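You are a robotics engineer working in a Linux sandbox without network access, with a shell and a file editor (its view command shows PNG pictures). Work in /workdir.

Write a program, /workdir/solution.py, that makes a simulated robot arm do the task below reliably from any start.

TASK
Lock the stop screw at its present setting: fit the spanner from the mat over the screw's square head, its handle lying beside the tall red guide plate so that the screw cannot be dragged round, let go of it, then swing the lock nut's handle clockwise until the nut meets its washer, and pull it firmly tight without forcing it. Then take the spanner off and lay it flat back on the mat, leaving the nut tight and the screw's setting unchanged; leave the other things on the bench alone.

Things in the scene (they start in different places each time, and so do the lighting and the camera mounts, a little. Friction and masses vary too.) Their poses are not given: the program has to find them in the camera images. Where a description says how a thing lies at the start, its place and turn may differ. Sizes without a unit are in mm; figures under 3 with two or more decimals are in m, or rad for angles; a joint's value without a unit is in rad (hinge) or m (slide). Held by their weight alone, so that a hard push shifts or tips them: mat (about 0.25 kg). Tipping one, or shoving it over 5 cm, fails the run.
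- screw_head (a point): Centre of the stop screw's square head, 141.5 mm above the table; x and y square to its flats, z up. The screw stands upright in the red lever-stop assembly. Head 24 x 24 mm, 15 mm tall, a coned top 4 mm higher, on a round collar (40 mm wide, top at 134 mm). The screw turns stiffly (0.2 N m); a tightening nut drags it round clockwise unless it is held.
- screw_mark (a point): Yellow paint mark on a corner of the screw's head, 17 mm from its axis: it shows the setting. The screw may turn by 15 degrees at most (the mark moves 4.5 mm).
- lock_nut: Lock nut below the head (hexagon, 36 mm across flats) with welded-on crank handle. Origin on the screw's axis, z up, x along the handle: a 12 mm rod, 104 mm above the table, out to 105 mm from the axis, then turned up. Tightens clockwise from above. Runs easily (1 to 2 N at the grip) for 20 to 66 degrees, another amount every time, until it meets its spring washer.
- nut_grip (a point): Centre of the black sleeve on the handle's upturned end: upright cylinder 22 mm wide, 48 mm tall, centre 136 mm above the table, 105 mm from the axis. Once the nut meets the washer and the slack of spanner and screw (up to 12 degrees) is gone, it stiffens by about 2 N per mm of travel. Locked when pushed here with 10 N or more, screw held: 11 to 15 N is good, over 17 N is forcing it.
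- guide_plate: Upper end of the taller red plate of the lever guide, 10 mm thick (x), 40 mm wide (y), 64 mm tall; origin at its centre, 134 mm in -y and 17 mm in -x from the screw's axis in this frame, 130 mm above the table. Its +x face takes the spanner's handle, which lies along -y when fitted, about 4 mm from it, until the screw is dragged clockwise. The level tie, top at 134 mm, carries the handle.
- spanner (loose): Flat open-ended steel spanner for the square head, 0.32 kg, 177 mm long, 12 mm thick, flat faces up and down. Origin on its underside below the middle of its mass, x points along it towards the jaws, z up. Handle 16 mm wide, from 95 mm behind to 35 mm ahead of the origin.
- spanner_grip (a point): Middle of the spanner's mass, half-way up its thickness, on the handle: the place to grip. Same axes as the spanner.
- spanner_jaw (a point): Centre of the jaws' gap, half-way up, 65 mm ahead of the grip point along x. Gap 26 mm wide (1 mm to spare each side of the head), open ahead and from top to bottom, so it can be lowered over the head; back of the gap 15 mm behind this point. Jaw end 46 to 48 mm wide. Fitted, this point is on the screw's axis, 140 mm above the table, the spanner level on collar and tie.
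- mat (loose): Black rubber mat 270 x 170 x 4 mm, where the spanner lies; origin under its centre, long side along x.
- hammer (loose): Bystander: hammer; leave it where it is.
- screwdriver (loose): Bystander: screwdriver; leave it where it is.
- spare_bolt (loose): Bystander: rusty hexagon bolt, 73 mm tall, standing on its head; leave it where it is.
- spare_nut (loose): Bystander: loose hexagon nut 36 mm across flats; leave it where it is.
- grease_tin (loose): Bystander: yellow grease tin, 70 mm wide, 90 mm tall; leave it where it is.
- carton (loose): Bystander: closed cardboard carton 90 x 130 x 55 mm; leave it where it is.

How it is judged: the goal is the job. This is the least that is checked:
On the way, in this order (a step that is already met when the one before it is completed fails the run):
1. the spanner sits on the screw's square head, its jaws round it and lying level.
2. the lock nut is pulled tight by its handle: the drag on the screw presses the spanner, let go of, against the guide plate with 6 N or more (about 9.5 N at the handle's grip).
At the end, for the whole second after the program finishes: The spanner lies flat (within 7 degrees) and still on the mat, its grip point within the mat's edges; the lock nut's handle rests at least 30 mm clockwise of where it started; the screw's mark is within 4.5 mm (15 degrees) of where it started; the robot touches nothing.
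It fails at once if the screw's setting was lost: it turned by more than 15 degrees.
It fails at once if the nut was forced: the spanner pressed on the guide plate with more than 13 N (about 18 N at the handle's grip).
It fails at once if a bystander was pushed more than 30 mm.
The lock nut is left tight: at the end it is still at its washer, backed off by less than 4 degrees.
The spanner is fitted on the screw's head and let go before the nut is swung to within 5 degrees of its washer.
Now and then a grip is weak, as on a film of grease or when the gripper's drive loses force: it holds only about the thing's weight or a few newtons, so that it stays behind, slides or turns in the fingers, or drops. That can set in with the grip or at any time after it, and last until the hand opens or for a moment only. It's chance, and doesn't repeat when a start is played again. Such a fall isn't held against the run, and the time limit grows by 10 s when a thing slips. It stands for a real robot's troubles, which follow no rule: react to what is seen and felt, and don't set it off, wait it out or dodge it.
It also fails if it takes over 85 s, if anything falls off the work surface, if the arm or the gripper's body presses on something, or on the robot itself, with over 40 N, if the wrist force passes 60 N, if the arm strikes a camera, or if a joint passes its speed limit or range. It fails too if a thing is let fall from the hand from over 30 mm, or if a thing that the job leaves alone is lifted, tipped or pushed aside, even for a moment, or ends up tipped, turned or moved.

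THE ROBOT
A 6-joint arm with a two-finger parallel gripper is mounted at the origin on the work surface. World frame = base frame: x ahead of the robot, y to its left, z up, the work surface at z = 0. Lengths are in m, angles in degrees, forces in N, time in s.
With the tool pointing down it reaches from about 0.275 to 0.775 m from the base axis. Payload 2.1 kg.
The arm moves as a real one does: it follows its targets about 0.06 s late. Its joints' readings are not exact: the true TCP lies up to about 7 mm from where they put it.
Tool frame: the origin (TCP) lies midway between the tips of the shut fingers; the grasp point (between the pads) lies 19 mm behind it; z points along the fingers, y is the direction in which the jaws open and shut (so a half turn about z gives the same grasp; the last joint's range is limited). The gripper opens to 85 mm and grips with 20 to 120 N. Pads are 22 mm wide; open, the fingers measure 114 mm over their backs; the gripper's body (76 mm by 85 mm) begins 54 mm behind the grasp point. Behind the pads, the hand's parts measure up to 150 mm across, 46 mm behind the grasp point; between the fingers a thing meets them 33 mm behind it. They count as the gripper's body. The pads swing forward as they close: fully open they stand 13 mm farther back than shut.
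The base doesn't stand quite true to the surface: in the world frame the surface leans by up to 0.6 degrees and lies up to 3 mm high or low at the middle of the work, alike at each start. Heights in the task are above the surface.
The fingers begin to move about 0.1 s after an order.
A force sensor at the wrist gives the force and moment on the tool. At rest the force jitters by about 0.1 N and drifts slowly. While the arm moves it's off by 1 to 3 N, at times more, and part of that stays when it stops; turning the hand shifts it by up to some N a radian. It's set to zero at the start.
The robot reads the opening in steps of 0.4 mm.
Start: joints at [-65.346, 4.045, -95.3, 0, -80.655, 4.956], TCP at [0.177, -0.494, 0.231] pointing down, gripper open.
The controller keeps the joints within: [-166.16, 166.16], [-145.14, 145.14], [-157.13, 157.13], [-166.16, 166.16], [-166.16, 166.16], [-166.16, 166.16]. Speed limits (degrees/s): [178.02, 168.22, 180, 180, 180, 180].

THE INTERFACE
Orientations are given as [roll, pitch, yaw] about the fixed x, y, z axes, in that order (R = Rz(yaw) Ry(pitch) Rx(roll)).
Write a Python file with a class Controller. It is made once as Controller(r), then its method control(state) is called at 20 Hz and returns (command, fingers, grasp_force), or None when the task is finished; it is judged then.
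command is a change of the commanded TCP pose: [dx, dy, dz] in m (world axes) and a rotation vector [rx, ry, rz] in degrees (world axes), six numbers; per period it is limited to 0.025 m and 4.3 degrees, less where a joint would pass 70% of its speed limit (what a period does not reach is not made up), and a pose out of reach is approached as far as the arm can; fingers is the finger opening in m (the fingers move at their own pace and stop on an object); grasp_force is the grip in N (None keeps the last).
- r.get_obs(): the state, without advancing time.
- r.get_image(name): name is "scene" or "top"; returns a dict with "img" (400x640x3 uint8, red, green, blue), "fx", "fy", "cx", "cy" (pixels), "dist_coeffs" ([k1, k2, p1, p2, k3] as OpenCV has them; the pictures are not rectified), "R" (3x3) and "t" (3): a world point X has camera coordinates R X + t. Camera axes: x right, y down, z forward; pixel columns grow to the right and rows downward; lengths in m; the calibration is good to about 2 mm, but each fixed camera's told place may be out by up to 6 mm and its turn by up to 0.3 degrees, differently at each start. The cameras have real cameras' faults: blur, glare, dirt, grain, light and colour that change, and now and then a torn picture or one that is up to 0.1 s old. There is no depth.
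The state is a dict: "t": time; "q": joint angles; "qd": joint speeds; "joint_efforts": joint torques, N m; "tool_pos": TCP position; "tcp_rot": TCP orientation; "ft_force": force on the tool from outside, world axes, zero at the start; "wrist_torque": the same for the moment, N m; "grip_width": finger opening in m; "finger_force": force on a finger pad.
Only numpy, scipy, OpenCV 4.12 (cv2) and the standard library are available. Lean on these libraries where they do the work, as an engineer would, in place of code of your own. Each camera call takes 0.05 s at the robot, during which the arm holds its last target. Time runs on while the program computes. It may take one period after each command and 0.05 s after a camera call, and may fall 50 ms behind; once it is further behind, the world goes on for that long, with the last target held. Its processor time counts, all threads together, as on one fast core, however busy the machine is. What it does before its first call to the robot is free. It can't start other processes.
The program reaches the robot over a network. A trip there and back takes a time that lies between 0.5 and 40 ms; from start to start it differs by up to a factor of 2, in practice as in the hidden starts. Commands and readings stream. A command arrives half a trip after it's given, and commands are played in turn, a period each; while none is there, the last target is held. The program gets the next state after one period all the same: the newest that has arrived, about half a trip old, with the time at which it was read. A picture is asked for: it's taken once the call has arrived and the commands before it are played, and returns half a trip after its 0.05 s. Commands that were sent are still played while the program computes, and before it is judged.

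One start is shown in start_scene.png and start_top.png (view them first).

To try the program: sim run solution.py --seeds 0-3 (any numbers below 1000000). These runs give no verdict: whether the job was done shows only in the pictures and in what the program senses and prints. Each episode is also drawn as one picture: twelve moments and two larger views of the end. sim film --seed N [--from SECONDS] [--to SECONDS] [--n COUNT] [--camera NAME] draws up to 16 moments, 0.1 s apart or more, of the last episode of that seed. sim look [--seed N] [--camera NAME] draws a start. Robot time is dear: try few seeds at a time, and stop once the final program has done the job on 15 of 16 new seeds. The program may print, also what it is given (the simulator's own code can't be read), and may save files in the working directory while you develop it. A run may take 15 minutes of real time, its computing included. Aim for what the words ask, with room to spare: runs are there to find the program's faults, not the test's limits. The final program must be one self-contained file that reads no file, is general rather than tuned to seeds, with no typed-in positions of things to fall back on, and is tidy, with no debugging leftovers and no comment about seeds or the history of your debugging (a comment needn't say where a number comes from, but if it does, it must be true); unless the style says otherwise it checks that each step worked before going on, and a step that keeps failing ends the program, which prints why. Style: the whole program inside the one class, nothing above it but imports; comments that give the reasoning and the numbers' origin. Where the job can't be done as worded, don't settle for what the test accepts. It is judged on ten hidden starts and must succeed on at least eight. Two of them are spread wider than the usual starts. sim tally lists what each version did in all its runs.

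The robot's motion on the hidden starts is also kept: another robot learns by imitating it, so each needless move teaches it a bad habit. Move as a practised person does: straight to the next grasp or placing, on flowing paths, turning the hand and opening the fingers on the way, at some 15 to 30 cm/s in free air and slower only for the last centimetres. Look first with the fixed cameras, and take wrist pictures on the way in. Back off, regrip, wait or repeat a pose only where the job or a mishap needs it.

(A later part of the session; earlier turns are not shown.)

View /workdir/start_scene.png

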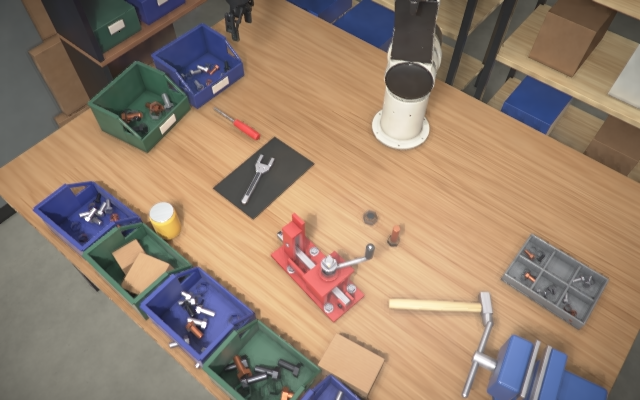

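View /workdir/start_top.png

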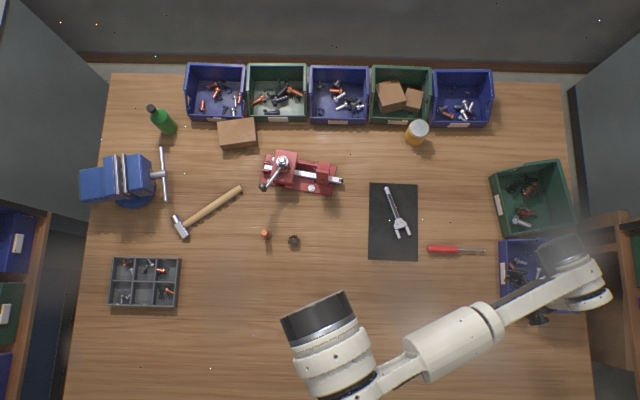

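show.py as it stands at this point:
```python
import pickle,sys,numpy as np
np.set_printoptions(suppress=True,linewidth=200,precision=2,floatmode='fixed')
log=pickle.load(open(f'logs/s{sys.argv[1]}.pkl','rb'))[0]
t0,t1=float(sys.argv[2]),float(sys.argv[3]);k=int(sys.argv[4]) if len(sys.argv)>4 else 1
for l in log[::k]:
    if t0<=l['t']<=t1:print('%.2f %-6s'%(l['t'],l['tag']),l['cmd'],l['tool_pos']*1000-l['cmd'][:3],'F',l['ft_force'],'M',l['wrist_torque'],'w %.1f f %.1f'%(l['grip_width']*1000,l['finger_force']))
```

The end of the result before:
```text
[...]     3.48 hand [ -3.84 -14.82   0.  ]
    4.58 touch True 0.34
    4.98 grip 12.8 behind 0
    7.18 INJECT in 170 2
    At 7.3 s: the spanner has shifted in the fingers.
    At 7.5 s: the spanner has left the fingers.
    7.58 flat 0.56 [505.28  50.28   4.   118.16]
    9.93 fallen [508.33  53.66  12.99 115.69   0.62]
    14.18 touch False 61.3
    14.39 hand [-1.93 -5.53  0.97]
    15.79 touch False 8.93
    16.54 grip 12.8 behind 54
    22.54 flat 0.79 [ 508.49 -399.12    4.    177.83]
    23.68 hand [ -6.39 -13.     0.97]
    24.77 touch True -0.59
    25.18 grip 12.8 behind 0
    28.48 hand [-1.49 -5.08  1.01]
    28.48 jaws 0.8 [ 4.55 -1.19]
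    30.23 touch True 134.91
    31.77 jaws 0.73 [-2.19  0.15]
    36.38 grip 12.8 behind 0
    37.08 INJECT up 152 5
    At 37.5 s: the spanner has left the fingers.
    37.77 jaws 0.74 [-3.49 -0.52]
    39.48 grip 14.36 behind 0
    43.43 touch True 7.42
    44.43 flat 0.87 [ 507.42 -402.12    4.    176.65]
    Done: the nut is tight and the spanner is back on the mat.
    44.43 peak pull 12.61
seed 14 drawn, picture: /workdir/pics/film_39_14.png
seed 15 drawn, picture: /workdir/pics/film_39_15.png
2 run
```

```bash
cd /workdir && sim film --seed 14 --from 15 --to 31 --n 16; python3 show.py 14 4.7 6.3 1;  python3 show.py 14 8.9 10.2 1; python3 show.py 14 22 31 3
```

```bash
cd /workdir && python3 show.py 15 36.3 41 2; sim tally | tail -2
```

```text
picture: /workdir/pics/part_2_14.png
4.74 pick.close.close [ 501.81 -413.95    6.67  -11.56] [ 0.02 -0.37  0.26] F [-0.40 -3.36  1.55] M [-0.60  0.16 -0.02] w 19.4 f 1.3
4.79 fit_span [ 501.81 -413.95    6.67  -11.56] [ 0.09 -0.31  0.65] F [-0.30  2.17 16.56] M [0.38 0.20 0.07] w 12.8 f 93.0
4.84 fit_span [ 501.81 -413.93    8.54  -11.56] [ 0.10 -0.33 -1.14] F [ 0.87 -0.34 -1.63] M [-0.14 -0.02  0.03] w 12.8 f 97.9
4.89 fit_span [ 501.81 -413.90   12.29  -11.57] [-0.30  0.01 -4.38] F [ 0.67  0.27 -4.11] M [-0.02 -0.04 -0.01] w 12.8 f 97.9
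4.94 fit_span [ 501.83 -413.77   17.92  -11.59] [-1.16  0.54 -7.74] F [ 0.50  0.34 -4.95] M [ 0.02 -0.01 -0.02] w 12.8 f 97.9
4.99 fit_span [ 501.87 -413.44   25.41  -11.64] [ -1.71   0.60 -10.38] F [ 0.00  0.12 -5.16] M [-0.02 -0.00 -0.01] w 12.8 f 97.4
5.04 fit_span [ 501.96 -412.78   34.75  -11.74] [ -1.70   0.11 -12.11] F [ 0.57  0.18 -5.20] M [-0.01  0.00 -0.01] w 13.6 f 73.3
5.09 brake  [ 502.10 -411.60   45.92  -11.91] [ -1.39  -0.79 -13.25] F [ 1.19 -0.01 -4.26] M [-0.02 -0.00 -0.02] w 14.4 f 49.5
5.14 brake  [ 502.19 -410.89   52.62  -12.02] [-0.76 -0.95 -8.48] F [ 0.94  0.24 -2.28] M [ 0.02  0.03 -0.01] w 14.4 f 41.9
5.19 brake  [ 502.25 -410.47   56.64  -12.09] [ 0.59 -1.23 -2.55] F [ 0.72 -0.18 -0.61] M [-0.00  0.00 -0.01] w 14.4 f 30.8
5.24 brake  [ 502.28 -410.21   59.06  -12.13] [ 1.59 -1.45  1.33] F [ 1.10 -0.31  1.51] M [ 0.01 -0.02 -0.01] w 10.5 f 0.0
5.29 brake  [ 502.30 -410.06   60.50  -12.15] [ 1.68 -1.28  2.53] F [0.84 0.03 0.61] M [-0.00  0.00 -0.02] w 2.7 f 0.0
5.34 search.move [ 502.31 -409.97   61.37  -12.16] [ 1.14 -0.86  1.94] F [ 0.57  0.19 -0.66] M [ 0.01  0.02 -0.01] w 0.0 f 0.0
5.39 search.move [ 502.31 -409.97   63.25  -12.16] [ 0.60 -0.48 -0.07] F [ 0.76 -0.09 -0.61] M [-0.01  0.01 -0.00] w 0.0 f 0.0
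5.44 search.move [ 502.31 -409.97   67.00  -12.16] [-0.14  0.05 -3.59] F [ 0.26 -0.45 -1.04] M [-0.02  0.01 -0.01] w 0.0 f 0.0
5.49 search.move [ 502.31 -409.97   72.62  -12.16] [-0.86  0.55 -7.29] F [ 0.22  0.24 -1.37] M [ 0.00  0.02 -0.02] w 5.8 f 0.0
5.54 search.move [ 502.31 -409.97   80.12  -12.16] [ -1.15   0.76 -10.13] F [ 0.83 -0.06 -1.39] M [-0.00  0.01 -0.01] w 13.2 f 0.0
5.59 search.move [ 502.31 -409.97   89.50  -12.16] [ -1.05   0.69 -11.99] F [ 1.16 -0.13 -1.36] M [-0.00  0.00 -0.02] w 21.0 f 0.0
5.64 search.move [ 502.31 -409.97  100.75  -12.16] [ -0.77   0.49 -13.32] F [ 0.97  0.04 -1.23] M [-0.00  0.01 -0.01] w 28.3 f 0.0
5.69 search.move [ 502.31 -409.97  113.87  -12.16] [ -0.52   0.34 -14.67] F [ 0.63 -0.31 -0.82] M [-0.02  0.02 -0.01] w 35.7 f 0.0
5.74 search.move [ 502.31 -409.97  127.87  -12.16] [ -0.40   0.22 -15.34] F [ 0.37  0.62 -0.60] M [-0.02  0.01 -0.01] w 43.1 f 0.0
5.79 search.move [ 502.31 -409.97  140.40  -12.16] [ -0.13   0.05 -13.54] F [-0.26  0.22  0.06] M [-0.01  0.01 -0.01] w 43.8 f 0.0
5.84 search.move [ 502.31 -409.97  151.45  -12.16] [  0.34  -0.28 -10.78] F [ 0.35 -0.41  0.60] M [-0.02  0.01 -0.02] w 43.8 f 0.0
5.89 search.move [ 502.31 -409.97  161.02  -12.16] [ 0.66 -0.53 -8.27] F [ 0.62  0.72 -0.10] M [ 0.00  0.01 -0.03] w 43.8 f 0.0
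5.94 search.move [ 502.31 -409.97  169.13  -12.16] [ 0.75 -0.59 -6.34] F [-0.54  0.29  0.65] M [-0.01 -0.01 -0.01] w 43.8 f 0.0
5.99 search.move [ 502.31 -409.97  175.77  -12.16] [ 0.73 -0.58 -4.78] F [0.22 0.13 0.66] M [ 0.01  0.00 -0.01] w 43.8 f 0.0
6.04 search.move [ 502.31 -409.97  180.97  -12.16] [ 0.66 -0.50 -3.55] F [ 0.70 -0.27  0.56] M [ 0.00  0.00 -0.01] w 43.8 f 0.0
6.09 search.move [ 502.31 -409.97  184.72  -12.16] [ 0.52 -0.44 -2.50] F [0.49 0.43 0.52] M [-0.01  0.02 -0.00] w 43.8 f 0.0
6.14 search.move [ 502.31 -409.97  187.05  -12.16] [ 0.41 -0.36 -1.49] F [0.55 0.04 0.06] M [ 0.01  0.01 -0.03] w 43.8 f 0.0
6.19 pick.move [ 502.31 -409.97  188.00  -12.16] [ 0.33 -0.29 -0.42] F [1.11 0.44 0.23] M [-0.01  0.01 -0.02] w 43.8 f 0.0
8.92 pick.close.close [ 511.13 -405.18    6.54  -12.67] [-0.11 -0.36  0.07] F [-0.24 -2.99  1.48] M [-0.51  0.13  0.00] w 19.4 f 1.1
8.97 fit_span [ 511.13 -405.18    6.54  -12.67] [-0.10 -0.38  0.46] F [-0.27  1.78 15.78] M [0.34 0.22 0.04] w 12.8 f 93.8
9.02 fit_span [ 511.14 -405.17    8.42  -12.67] [-0.07 -0.38 -1.33] F [ 0.84 -0.26 -2.14] M [-0.15 -0.03  0.01] w 12.8 f 97.9
9.07 fit_span [ 511.14 -405.14   12.17  -12.67] [-0.48 -0.04 -4.55] F [ 0.53  0.29 -4.38] M [-0.04 -0.05 -0.00] w 12.8 f 97.9
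9.12 fit_span [ 511.15 -405.01   17.79  -12.69] [-1.34  0.43 -7.86] F [ 0.19  0.27 -5.22] M [-0.01  0.03 -0.00] w 12.8 f 97.9
9.17 fit_span [ 511.18 -404.68   25.28  -12.74] [ -1.86   0.45 -10.46] F [ 0.95  0.39 -4.70] M [ 0.00  0.01 -0.01] w 12.8 f 97.8
9.22 fit_span [ 511.25 -404.04   34.63  -12.84] [ -1.87  -0.11 -12.14] F [ 0.31 -0.04 -4.72] M [-0.02 -0.01 -0.02] w 12.8 f 97.8
9.27 fit_span [ 511.37 -402.89   45.80  -13.02] [ -1.57  -1.02 -13.30] F [ 0.11 -0.14 -4.24] M [-0.04 -0.03 -0.01] w 14.0 f 62.3
9.32 brake  [ 511.57 -400.95   58.74  -13.31] [ -1.29  -2.14 -14.45] F [ 0.45  0.07 -4.38] M [-0.06 -0.01 -0.01] w 14.0 f 55.6
9.37 brake  [ 511.68 -399.79   66.50  -13.49] [-0.84 -1.91 -9.38] F [ 0.04  0.43 -3.15] M [ 0.02  0.01 -0.02] w 14.4 f 54.1
9.42 brake  [ 511.76 -399.10   71.16  -13.59] [ 0.46 -1.79 -3.02] F [ 0.59  0.55 -1.24] M [ 0.01 -0.02 -0.02] w 14.4 f 53.7
9.47 brake  [ 511.80 -398.68   73.96  -13.65] [ 1.47 -1.70  1.07] F [ 1.53  0.19 -0.85] M [ 0.00 -0.05 -0.01] w 14.4 f 53.7
9.52 brake  [ 511.82 -398.43   75.63  -13.69] [ 1.47 -1.30  2.15] F [ 0.85  0.23 -2.09] M [-0.01 -0.05 -0.01] w 14.4 f 53.7
9.57 brake  [ 511.84 -398.28   76.64  -13.72] [ 0.83 -0.75  1.37] F [ 0.23  0.45 -3.37] M [ 0.02  0.01 -0.03] w 14.4 f 53.6
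9.62 lay_down [ 511.85 -398.19   77.24  -13.73] [ 0.30 -0.44  0.53] F [ 0.22  0.29 -3.48] M [ 0.01 -0.00 -0.02] w 14.4 f 53.0
9.67 lay_down [ 511.68 -398.13   79.70  -13.66] [ 0.01 -0.20 -2.08] F [ 0.98  0.09 -3.42] M [-0.02 -0.01 -0.02] w 14.0 f 51.8
9.72 lay_down.settle.move [ 509.89 -397.50   82.24  -12.93] [ 1.07 -0.32 -4.03] F [ 0.77  0.07 -4.15] M [-0.02 -0.01 -0.04] w 14.0 f 49.1
9.77 lay_down.settle.move [ 506.99 -396.49   82.22  -11.75] [ 3.07 -0.83 -2.28] F [ 1.29 -0.34 -2.76] M [-0.04 -0.08  0.00] w 14.0 f 42.7
9.82 lay_down.settle.move [ 503.02 -395.10   82.20  -10.14] [ 4.72 -1.20 -1.04] F [ 2.67 -0.24 -4.46] M [-0.07 -0.20  0.00] w 12.8 f 49.0
9.87 brake  [ 497.97 -393.33   82.17   -8.08] [ 5.96 -1.48 -0.87] F [ 1.15  0.11 -3.47] M [-0.02 -0.10 -0.01] w 7.0 f 97.6
9.92 brake  [ 494.94 -392.27   82.15   -6.85] [ 4.04 -0.72 -0.93] F [-0.98  0.35 -0.77] M [-0.02  0.07  0.00] w 3.5 f 0.0
9.97 brake  [ 493.13 -391.63   82.14   -6.11] [ 1.99 -0.07 -0.24] F [ 0.02  0.13 -0.46] M [0.00 0.04 0.00] w 0.0 f 0.0
10.02 brake  [ 492.04 -391.25   82.13   -5.67] [ 1.20 -0.02  0.78] F [ 0.44  0.06 -0.22] M [ 0.01  0.04 -0.00] w 0.0 f 0.0
10.07 search.move [ 491.38 -391.02   82.13   -5.40] [ 1.13 -0.20  1.33] F [ 0.78  0.08 -0.04] M [ 0.01  0.02 -0.03] w 0.0 f 0.0
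10.12 search.move [ 491.38 -391.02   84.00   -5.40] [ 0.64 -0.11 -0.58] F [ 0.57  0.13 -0.28] M [0.01 0.03 0.00] w 0.0 f 0.0
10.17 search.move [ 491.38 -391.02   87.75   -5.40] [ 0.26  0.10 -3.86] F [ 1.16  0.23 -0.87] M [-0.00 -0.03 -0.02] w 0.0 f 0.0
22.02 pick.touch.touch [638.25 -12.91 102.00  17.20] [ 0.06 -0.19  4.32] F [0.85 0.36 0.07] M [ 0.00 -0.00 -0.02] w 36.1 f 0.0
22.18 pick.touch.touch [638.25 -12.91  90.00  17.20] [ 0.06 -0.18  4.30] F [ 0.74  0.51 -0.18] M [-0.01  0.01 -0.02] w 36.1 f 0.0
22.32 pick.touch.touch [638.25 -12.91  78.00  17.20] [ 0.05 -0.17  4.28] F [1.11 0.11 0.31] M [-0.01 -0.00 -0.02] w 36.1 f 0.0
22.48 pick.touch.touch [638.25 -12.91  66.00  17.20] [ 0.06 -0.18  4.29] F [ 0.90  0.64 -0.15] M [-0.01 -0.01 -0.02] w 36.1 f 0.0
22.62 pick.move [638.25 -12.91  54.00  17.20] [ 0.06 -0.18  4.30] F [ 1.23  0.06 -0.14] M [-0.01  0.03 -0.01] w 36.1 f 0.0
22.77 pick.move [638.25 -12.91  46.00  17.20] [-0.25 -0.19  0.99] F [ 1.17  0.34 -0.87] M [-0.01  0.00 -0.02] w 36.1 f 0.0
22.98 pick.move [643.32  -9.57  32.81  17.20] [-0.89 -1.77  7.28] F [1.28 1.04 0.75] M [ 0.00 -0.03  0.01] w 36.1 f 0.0
23.12 pick.touch.touch [643.89  -9.20  26.71  17.20] [-0.71 -0.11 -1.19] F [ 0.62  0.80 -0.97] M [ 0.02  0.01 -0.02] w 36.1 f 0.0
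23.27 pick.touch.touch [643.89  -9.20  24.01  17.20] [ 0.07 -0.07  0.58] F [0.75 0.27 0.04] M [-0.00 -0.02 -0.02] w 36.1 f 0.0
23.43 pick.touch.touch [643.89  -9.20  21.31  17.20] [ 0.65 -0.08  2.23] F [0.73 0.09 0.17] M [-0.01  0.02 -0.02] w 36.1 f 0.0
23.57 pick.touch.touch [643.89  -9.20  18.61  17.20] [ 0.37 -0.10  1.76] F [ 1.25  0.22 -0.09] M [ 0.00  0.02 -0.03] w 36.1 f 0.0
23.73 pick.touch.touch [643.89  -9.20  15.91  17.20] [ 0.13 -0.11  1.30] F [0.92 0.05 0.03] M [ 0.01  0.01 -0.02] w 36.1 f 0.0
23.88 pick.touch.touch [643.89  -9.20  13.21  17.20] [ 0.11 -0.11  1.24] F [0.79 0.15 0.31] M [-0.02  0.03 -0.02] w 36.1 f 0.0
24.02 pick.touch.touch [643.89  -9.20  10.51  17.20] [ 0.08 -0.11  1.19] F [0.81 0.16 0.03] M [ 0.00  0.00 -0.01] w 36.1 f 0.0
24.18 pick.touch.touch [643.89  -9.20   7.81  17.20] [ 0.07 -0.11  1.18] F [ 0.72  0.39 -0.16] M [ 0.00  0.01 -0.01] w 36.1 f 0.0
24.32 pick.close_ge [643.89  -9.20   9.58  17.20] [-0.27 -0.14 -1.96] F [ 0.81  0.14 -0.29] M [-0.00  0.03 -0.01] w 36.1 f 0.0
24.48 pick.close_ge [643.88  -9.17   9.58  17.21] [-0.23 -0.16 -0.40] F [0.89 0.36 0.01] M [-0.02  0.01 -0.03] w 30.7 f 0.0
24.62 pick.close_ge [643.96  -9.25   9.58  17.19] [-0.23 -0.39 -0.20] F [ 1.71 -1.42  0.54] M [-0.28 -0.16  0.01] w 21.0 f 0.8
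24.77 pick.close_ge [644.10  -9.58   9.58  17.21] [-0.19 -0.23  0.11] F [ 0.87 -0.04 -1.02] M [-0.04 -0.02  0.02] w 16.7 f 2.1
24.93 pick.close_ge.close.close [644.11  -9.57   9.58  17.19] [-0.14 -0.23  0.21] F [ 0.80 -0.09 -1.36] M [-0.10  0.06 -0.01] w 15.5 f 20.0
25.07 pick.ease_up [643.93  -9.61  11.98  17.20] [-0.00 -0.15 -1.54] F [ 1.27  0.36 -3.78] M [ 0.01 -0.06 -0.02] w 12.8 f 97.8
25.23 pick.ease_up [644.00  -9.57  15.58  17.17] [-0.42 -0.16 -1.63] F [ 0.86  0.25 -3.62] M [-0.01 -0.03 -0.01] w 12.8 f 97.8
25.38 pick.ease_up [644.06  -9.53  22.18  17.16] [-0.39 -0.19 -3.50] F [ 0.68 -0.22 -4.35] M [ 0.01 -0.05 -0.02] w 12.8 f 97.8
25.52 pick.ease_up [644.07  -9.60  35.38  17.15] [-0.32 -0.12 -4.95] F [ 0.72  0.36 -4.05] M [ 0.00 -0.03 -0.01] w 12.8 f 97.8
25.68 lay_down [644.05  -9.61  54.50  17.15] [-0.15 -0.15 -8.13] F [ 0.71  0.44 -4.31] M [ 0.00 -0.05 -0.03] w 12.8 f 97.8
25.82 lay_down [643.88  -9.99  90.50  17.13] [ -0.67   0.02 -15.10] F [-0.35  0.44 -4.24] M [ 0.01 -0.03 -0.02] w 12.8 f 97.8
25.98 lay_down [643.33 -11.21 132.48  17.09] [  0.38   0.46 -13.73] F [ 0.92  0.38 -4.20] M [-0.01 -0.04 -0.02] w 12.8 f 97.9
26.12 lay_down [642.10 -13.90 174.37  16.98] [  0.73   1.18 -13.16] F [ 1.14  0.58 -2.87] M [ 0.03 -0.02 -0.02] w 12.8 f 97.9
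26.27 lay_down [638.81 -21.11 215.48  16.71] [  1.79   3.76 -12.87] F [ 2.14  0.70 -2.64] M [ 0.07 -0.06 -0.02] w 12.8 f 97.9
26.43 lay_down [623.28 -55.18 223.92  15.42] [ 9.07 16.22  4.33] F [ 2.52  1.97 -1.49] M [ 0.10 -0.16 -0.03] w 12.8 f 97.9
26.57 lay_down [605.98 -93.13 223.92  13.98] [ 6.13 13.56  2.00] F [ 0.81  0.34 -3.57] M [-0.02 -0.01 -0.01] w 12.8 f 97.9
26.73 lay_down [ 588.67 -131.09  223.92   12.54] [ 6.25 13.19  2.14] F [ 0.56 -0.32 -2.90] M [-0.01 -0.04 -0.03] w 12.8 f 97.9
26.88 lay_down [ 571.37 -169.05  223.92   11.10] [ 6.25 13.22  2.16] F [ 0.78 -0.83 -3.03] M [-0.00 -0.04 -0.01] w 12.8 f 97.9
27.02 lay_down [ 554.06 -207.00  223.92    9.66] [ 6.25 13.19  2.16] F [ 0.95  0.09 -3.09] M [-0.00 -0.03 -0.01] w 12.8 f 97.9
27.18 lay_down [ 536.79 -244.89  222.01    8.23] [ 6.34 13.09  3.61] F [ 1.24  0.02 -2.83] M [-0.00 -0.02 -0.04] w 12.8 f 97.9
27.32 lay_down [ 519.93 -281.88  212.95    6.82] [ 6.35 12.38  7.63] F [ 2.17 -0.05 -1.80] M [-0.01 -0.03 -0.03] w 12.8 f 97.9
27.48 lay_down [ 504.45 -315.84  194.47    5.54] [ 5.80 10.68 11.53] F [ 1.33 -0.00 -2.45] M [-0.02 -0.03 -0.02] w 12.8 f 97.9
27.62 lay_down [ 491.80 -343.58  166.03    4.49] [ 4.57  7.78 14.85] F [ 1.71  0.55 -2.84] M [-0.07 -0.02 -0.02] w 12.8 f 97.9
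27.77 lay_down.settle.move [ 482.90 -363.11  130.16    3.75] [ 3.10  4.60 16.83] F [-0.15 -0.09 -2.61] M [-0.06 -0.01 -0.02] w 12.8 f 97.9
27.93 lay_down.settle.move [ 477.69 -374.52   99.47    3.31] [ 1.36  2.51 11.75] F [ 0.38 -0.04 -4.04] M [-0.01 -0.01 -0.02] w 12.8 f 97.9
28.07 lay_down.settle.move [ 474.56 -381.39   81.00    3.05] [0.84 1.29 6.60] F [ 1.12 -0.37 -4.14] M [-0.03 -0.04 -0.02] w 12.8 f 97.9
28.23 lay_down.settle [ 473.93 -382.78   74.24    3.00] [-0.26 -0.33  2.82] F [ 0.29  0.42 -3.37] M [ 0.03  0.01 -0.00] w 12.8 f 97.9
28.38 lay_down.settle [ 473.99 -382.64   65.24    3.00] [ 0.69 -0.87  5.22] F [ 0.77  0.45 -2.67] M [-0.01 -0.06 -0.01] w 12.8 f 97.9
28.52 lay_down.settle [ 473.99 -382.64   56.24    3.00] [ 0.24 -0.18  3.81] F [ 0.95  0.21 -3.24] M [-0.01 -0.03 -0.01] w 12.8 f 97.9
28.68 lay_down.settle [ 473.99 -382.64   47.24    3.00] [ 0.16 -0.12  3.40] F [ 0.39  0.23 -3.12] M [ 0.01 -0.03 -0.02] w 12.8 f 97.9
28.82 lay_down.settle [ 473.99 -382.64   38.24    3.00] [ 0.11 -0.17  3.37] F [ 0.58 -0.03 -3.31] M [-0.00 -0.04 -0.03] w 12.8 f 97.9
28.98 lay_down.settle [ 473.99 -382.64   29.24    3.00] [ 0.07 -0.17  3.31] F [ 0.54  0.07 -3.13] M [-0.01 -0.03 -0.03] w 12.8 f 97.9
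29.12 lay_down.settle [ 473.99 -382.64   20.36    3.00] [ 0.06 -0.17  3.18] F [ 0.67  0.20 -3.15] M [-0.01 -0.03 -0.01] w 12.8 f 97.9
29.27 lay_down.settle [ 473.99 -382.64   14.66    3.00] [-0.16 -0.01  1.32] F [ 0.81 -0.07 -3.41] M [ 0.00 -0.04 -0.01] w 12.8 f 97.8
29.43 lay_down.settle [ 473.99 -382.64   11.92    3.00] [ 0.01 -0.14  0.94] F [ 0.43  0.20 -2.58] M [ 0.04 -0.01  0.00] w 12.8 f 97.9
29.57 lay_down.settle [ 473.35 -382.41    9.56    3.00] [ 0.70 -0.52  1.60] F [-0.83 -0.10  1.50] M [-0.01 -0.06 -0.00] w 12.8 f 98.2
29.73 lay_down.settle [ 472.53 -382.65    7.91    3.00] [ 1.24 -0.25  1.63] F [1.25 0.11 4.00] M [ 0.03 -0.72 -0.03] w 12.8 f 98.6
29.88 lay_down.let_go.wait [ 472.86 -382.44    7.12    3.00] [ 0.81 -0.52  1.14] F [ 0.76 -0.25  6.93] M [ 0.03 -0.89 -0.03] w 12.8 f 99.0
30.02 lay_down.move [ 472.86 -382.44    8.99    3.00] [ 0.13 -0.07 -1.64] F [ 0.82  0.08 -0.26] M [ 0.00  0.00 -0.03] w 26.0 f 0.0
30.18 lay_down.move [ 472.86 -382.44   25.87    3.00] [ -1.83   1.28 -10.71] F [ 0.57 -0.12 -1.26] M [ 0.00  0.01 -0.01] w 43.8 f 0.0
30.32 lay_down.move [ 472.86 -382.44   59.62    3.00] [ -0.85   0.52 -14.73] F [ 0.64  0.04 -1.24] M [-0.01 -0.01 -0.02] w 43.8 f 0.0
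30.48 lay_down.move [ 472.86 -382.44   95.19    3.00] [ 0.25 -0.26 -9.95] F [ 0.68 -0.43  1.35] M [ 0.00 -0.00 -0.02] w 43.8 f 0.0
30.62 lay_down.move [ 472.86 -382.44  117.54    3.00] [ 0.68 -0.56 -4.09] F [ 1.21 -0.21  0.24] M [ 0.02  0.01 -0.01] w 43.8 f 0.0
30.77 lay_down.move [ 472.86 -382.44  126.90    3.00] [ 0.32 -0.32 -0.93] F [ 1.13  0.05 -0.03] M [-0.01  0.01 -0.02] w 43.8 f 0.0
```

```text
36.33 take_off.close_ge.close.close [542.69 153.03 136.51 -85.44] [-0.67 -0.03  0.36] F [-3.72 -1.04  6.60] M [-0.11  0.85  0.01] w 15.1 f 20.9
36.42 take_off.ease_up [542.48 152.92 137.71 -85.47] [-0.44  0.07 -0.51] F [-4.34 -1.26  7.46] M [-0.17  0.98  0.02] w 12.8 f 98.5
36.52 take_off.ease_up [542.58 152.90 140.11 -85.48] [-0.75  0.10 -2.33] F [ 1.58  0.97 -9.13] M [ 0.13 -0.26 -0.07] w 12.4 f 97.9
36.62 take_off.ease_up [543.42 153.24 142.51 -85.56] [-1.58 -0.11 -2.82] F [  0.03   2.46 -14.09] M [0.05 0.07 0.01] w 12.4 f 97.9
36.73 take_off.ease_up [543.75 153.70 144.91 -85.58] [-1.76 -0.55 -2.67] F [ -3.83  -0.55 -15.05] M [-0.75  0.77  0.10] w 12.4 f 97.9
36.83 take_off.ease_up [543.62 153.66 147.31 -85.46] [-1.44 -0.44 -2.80] F [ -5.17  -0.79 -14.53] M [-0.72  1.00  0.16] w 12.4 f 98.0
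36.92 take_off.ease_up [543.43 153.62 149.71 -85.29] [-1.13 -0.36 -2.43] F [ -4.16  -0.91 -12.25] M [-0.61  0.84  0.13] w 12.4 f 98.3
37.02 take_off.ease_up [543.31 153.54 152.11 -85.14] [-0.64 -0.14 -1.63] F [-4.43 -0.95 -8.49] M [-0.42  0.96  0.23] w 12.4 f 98.8
37.12 take_off.ease_up [542.87 153.47 155.51 -84.88] [ 1.14  0.20 -1.37] F [ 1.20 -0.12 -3.49] M [ 0.01 -0.07  0.00] w 12.4 f 99.5
37.23 lay_down [542.89 153.46 162.91 -84.89] [ 0.63 -0.04 -3.44] F [ 0.64 -0.41 -0.65] M [ 0.00  0.02 -0.01] w 16.7 f 0.0
37.33 lay_down [542.85 153.04 176.92 -84.83] [ 0.41  0.21 -7.41] F [ 0.34 -0.51 -0.30] M [-0.01 -0.00  0.02] w 17.1 f 0.0
37.42 lay_down [542.61 150.01 198.15 -84.39] [  0.32   2.07 -11.44] F [ 0.70  0.03 -0.52] M [0.04 0.02 0.02] w 17.1 f 0.0
37.52 brake  [541.53 136.87 220.68 -82.49] [  1.11   9.47 -10.34] F [0.94 1.17 0.03] M [0.10 0.02 0.01] w 3.9 f 0.0
37.62 brake  [540.86 128.64 230.28 -81.30] [ 1.84  4.27 -0.72] F [ 0.88 -1.25  2.07] M [-0.06  0.02  0.02] w 0.0 f 0.0
37.73 brake  [540.62 125.68 233.73 -80.87] [1.56 0.36 2.23] F [ 0.79 -0.66  0.98] M [-0.04  0.00  0.01] w 0.0 f 0.0
37.98 take_off.hop.move [540.64 126.10 233.11 -80.95] [ 0.31 -1.33  1.93] F [ 0.62 -0.58  0.46] M [-0.04 -0.01  0.00] w 0.0 f 0.0
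38.08 take_off.hop.move [540.99 131.23 225.81 -81.78] [ 0.55 -3.66  6.03] F [ 0.85 -0.78  1.36] M [-0.04  0.00  0.03] w 5.8 f 0.0
38.18 take_off.hop.move [541.52 139.04 211.52 -83.06] [ 0.45 -4.71  9.73] F [ 0.04 -0.71  1.39] M [-0.01  0.01  0.03] w 21.0 f 0.0
38.28 take_off.hop.move [542.06 147.04 188.97 -84.36] [ 0.44 -4.04 14.16] F [ 0.99 -0.40  2.44] M [-0.00  0.01  0.01] w 35.7 f 0.0
38.38 take_off.hop.move [542.35 151.22 167.55 -85.04] [-0.10 -1.33 11.27] F [ 0.16 -1.41  0.22] M [0.02 0.01 0.00] w 43.8 f 0.0
38.48 take_off.hop.move [542.45 152.75 151.57 -85.29] [-0.84 -0.21  6.77] F [ 0.80 -0.37 -0.49] M [ 0.00  0.00 -0.00] w 43.8 f 0.0
38.58 take_off.hop.move [542.48 153.14 141.32 -85.35] [-0.71 -0.05  3.67] F [ 0.85 -0.20 -0.10] M [-0.03  0.00  0.01] w 43.8 f 0.0
38.68 take_off.hop.move [542.48 153.18 136.76 -85.36] [-0.43  0.08  1.29] F [ 0.28 -0.58  0.06] M [-0.01 -0.01 -0.01] w 43.8 f 0.0
38.78 take_off.close_ge [542.48 153.18 136.51 -85.36] [-0.20  0.16 -0.04] F [ 0.86 -0.23  0.57] M [ 0.01  0.02 -0.01] w 43.8 f 0.0
38.88 take_off.close_ge [542.49 153.18 136.51 -85.36] [-0.10  0.05 -0.01] F [ 0.65 -0.41  0.32] M [ 0.01 -0.01  0.02] w 38.8 f 0.0
38.98 take_off.close_ge [542.49 153.16 136.51 -85.34] [-0.01 -0.03  0.12] F [ 0.64 -0.35  0.39] M [0.01 0.01 0.01] w 26.8 f 0.0
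39.08 take_off.close_ge [542.53 153.17 136.51 -85.34] [ 0.26 -0.06  0.26] F [ 2.02 -0.87  0.86] M [-0.09 -0.23 -0.02] w 22.9 f 0.6
39.18 take_off.close_ge [543.62 153.17 136.51 -85.37] [ 0.12 -0.04  0.68] F [ 3.99 -0.91 -0.86] M [-0.14 -0.61 -0.03] w 20.2 f 1.7
39.28 take_off.close_ge [544.71 153.23 136.51 -85.41] [-0.33 -0.14  0.88] F [-0.05  0.32  1.70] M [ 0.10  0.17 -0.06] w 17.8 f 19.5
39.38 take_off.close_ge [545.09 153.38 136.51 -85.48] [-0.50 -0.24  0.69] F [-4.28 -0.96  6.97] M [-0.10  0.95 -0.04] w 17.8 f 19.8
39.48 take_off.ease_up [545.05 153.37 136.51 -85.50] [-0.28 -0.17  0.95] F [-5.92 -1.50 10.97] M [-0.15  1.28 -0.03] w 14.4 f 97.7
39.58 take_off.ease_up [544.85 153.32 138.91 -85.52] [-0.12 -0.14 -1.20] F [-0.71 -0.00  0.78] M [ 0.08  0.31 -0.01] w 14.4 f 97.7
39.68 take_off.ease_up [545.47 153.48 141.31 -85.55] [-0.87 -0.34 -2.31] F [ 1.07 -0.67 -3.85] M [-0.05 -0.15 -0.04] w 14.4 f 97.8
39.78 take_off.ease_up [546.21 153.54 143.71 -85.57] [-0.71 -0.20 -1.92] F [ 0.73 -0.39 -2.95] M [0.00 0.01 0.00] w 14.4 f 97.8
39.88 take_off.ease_up [546.23 153.55 149.11 -85.56] [-0.30 -0.23 -3.93] F [ 0.45 -0.46 -3.58] M [-0.01  0.01  0.01] w 14.4 f 97.8
39.98 take_off.ease_up [546.17 153.52 157.81 -85.55] [-0.43 -0.27 -5.46] F [ 0.26 -0.29 -4.41] M [-0.01  0.01  0.01] w 14.4 f 97.8
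40.08 lay_down [546.17 153.53 166.81 -85.54] [ 0.04 -0.11 -4.34] F [ 1.12 -0.29 -3.26] M [-0.03  0.01  0.01] w 14.4 f 97.8
40.18 lay_down [545.82 149.51 180.39 -84.95] [ 0.12  3.23 -7.26] F [ 0.69  1.44 -4.08] M [0.10 0.02 0.02] w 14.4 f 97.8
40.28 lay_down [544.26 131.70 188.68 -82.35] [ 1.24 12.44 -2.83] F [ 0.23  2.23 -2.09] M [0.20 0.03 0.01] w 14.4 f 97.8
40.38 lay_down [542.08 106.82 189.01 -78.72] [ 2.63 15.57  2.71] F [ 0.84  0.40 -2.74] M [ 0.05 -0.01  0.00] w 14.4 f 97.8
40.48 lay_down [539.89  81.82 189.01 -75.07] [ 1.59 13.77  2.21] F [ 0.04  0.22 -3.54] M [-0.04  0.01  0.01] w 14.4 f 97.8
40.58 lay_down [537.71  56.82 189.01 -71.41] [ 1.58 13.24  1.95] F [ 0.75 -0.32 -2.52] M [-0.03 -0.00  0.00] w 14.4 f 97.8
40.68 lay_down [535.52  31.82 189.01 -67.76] [ 1.63 13.16  1.97] F [ 0.47  0.51 -3.90] M [-0.01 -0.01  0.00] w 14.4 f 97.8
40.78 lay_down [533.33   6.82 189.01 -64.11] [ 1.64 13.17  1.99] F [ 0.40  0.49 -2.99] M [-0.01 -0.02  0.01] w 14.4 f 97.8
40.88 lay_down [531.14 -18.18 189.01 -60.46] [ 1.65 13.14  2.00] F [-0.10  0.30 -1.95] M [-0.02 -0.02  0.00] w 14.4 f 97.8
40.98 lay_down [528.95 -43.18 189.01 -56.80] [ 1.64 13.10  2.01] F [ 0.26  1.04 -4.06] M [-0.00 -0.01  0.02] w 14.4 f 97.8
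version 7, dev.py: 6 runs, on seeds 10-15; peak wrist force 23 N, highest fall 87 mm, largest shift of a thing to be left alone 0 mm
The program as it stands hasn't run.
```

View /workdir/pics/part_2_14.png

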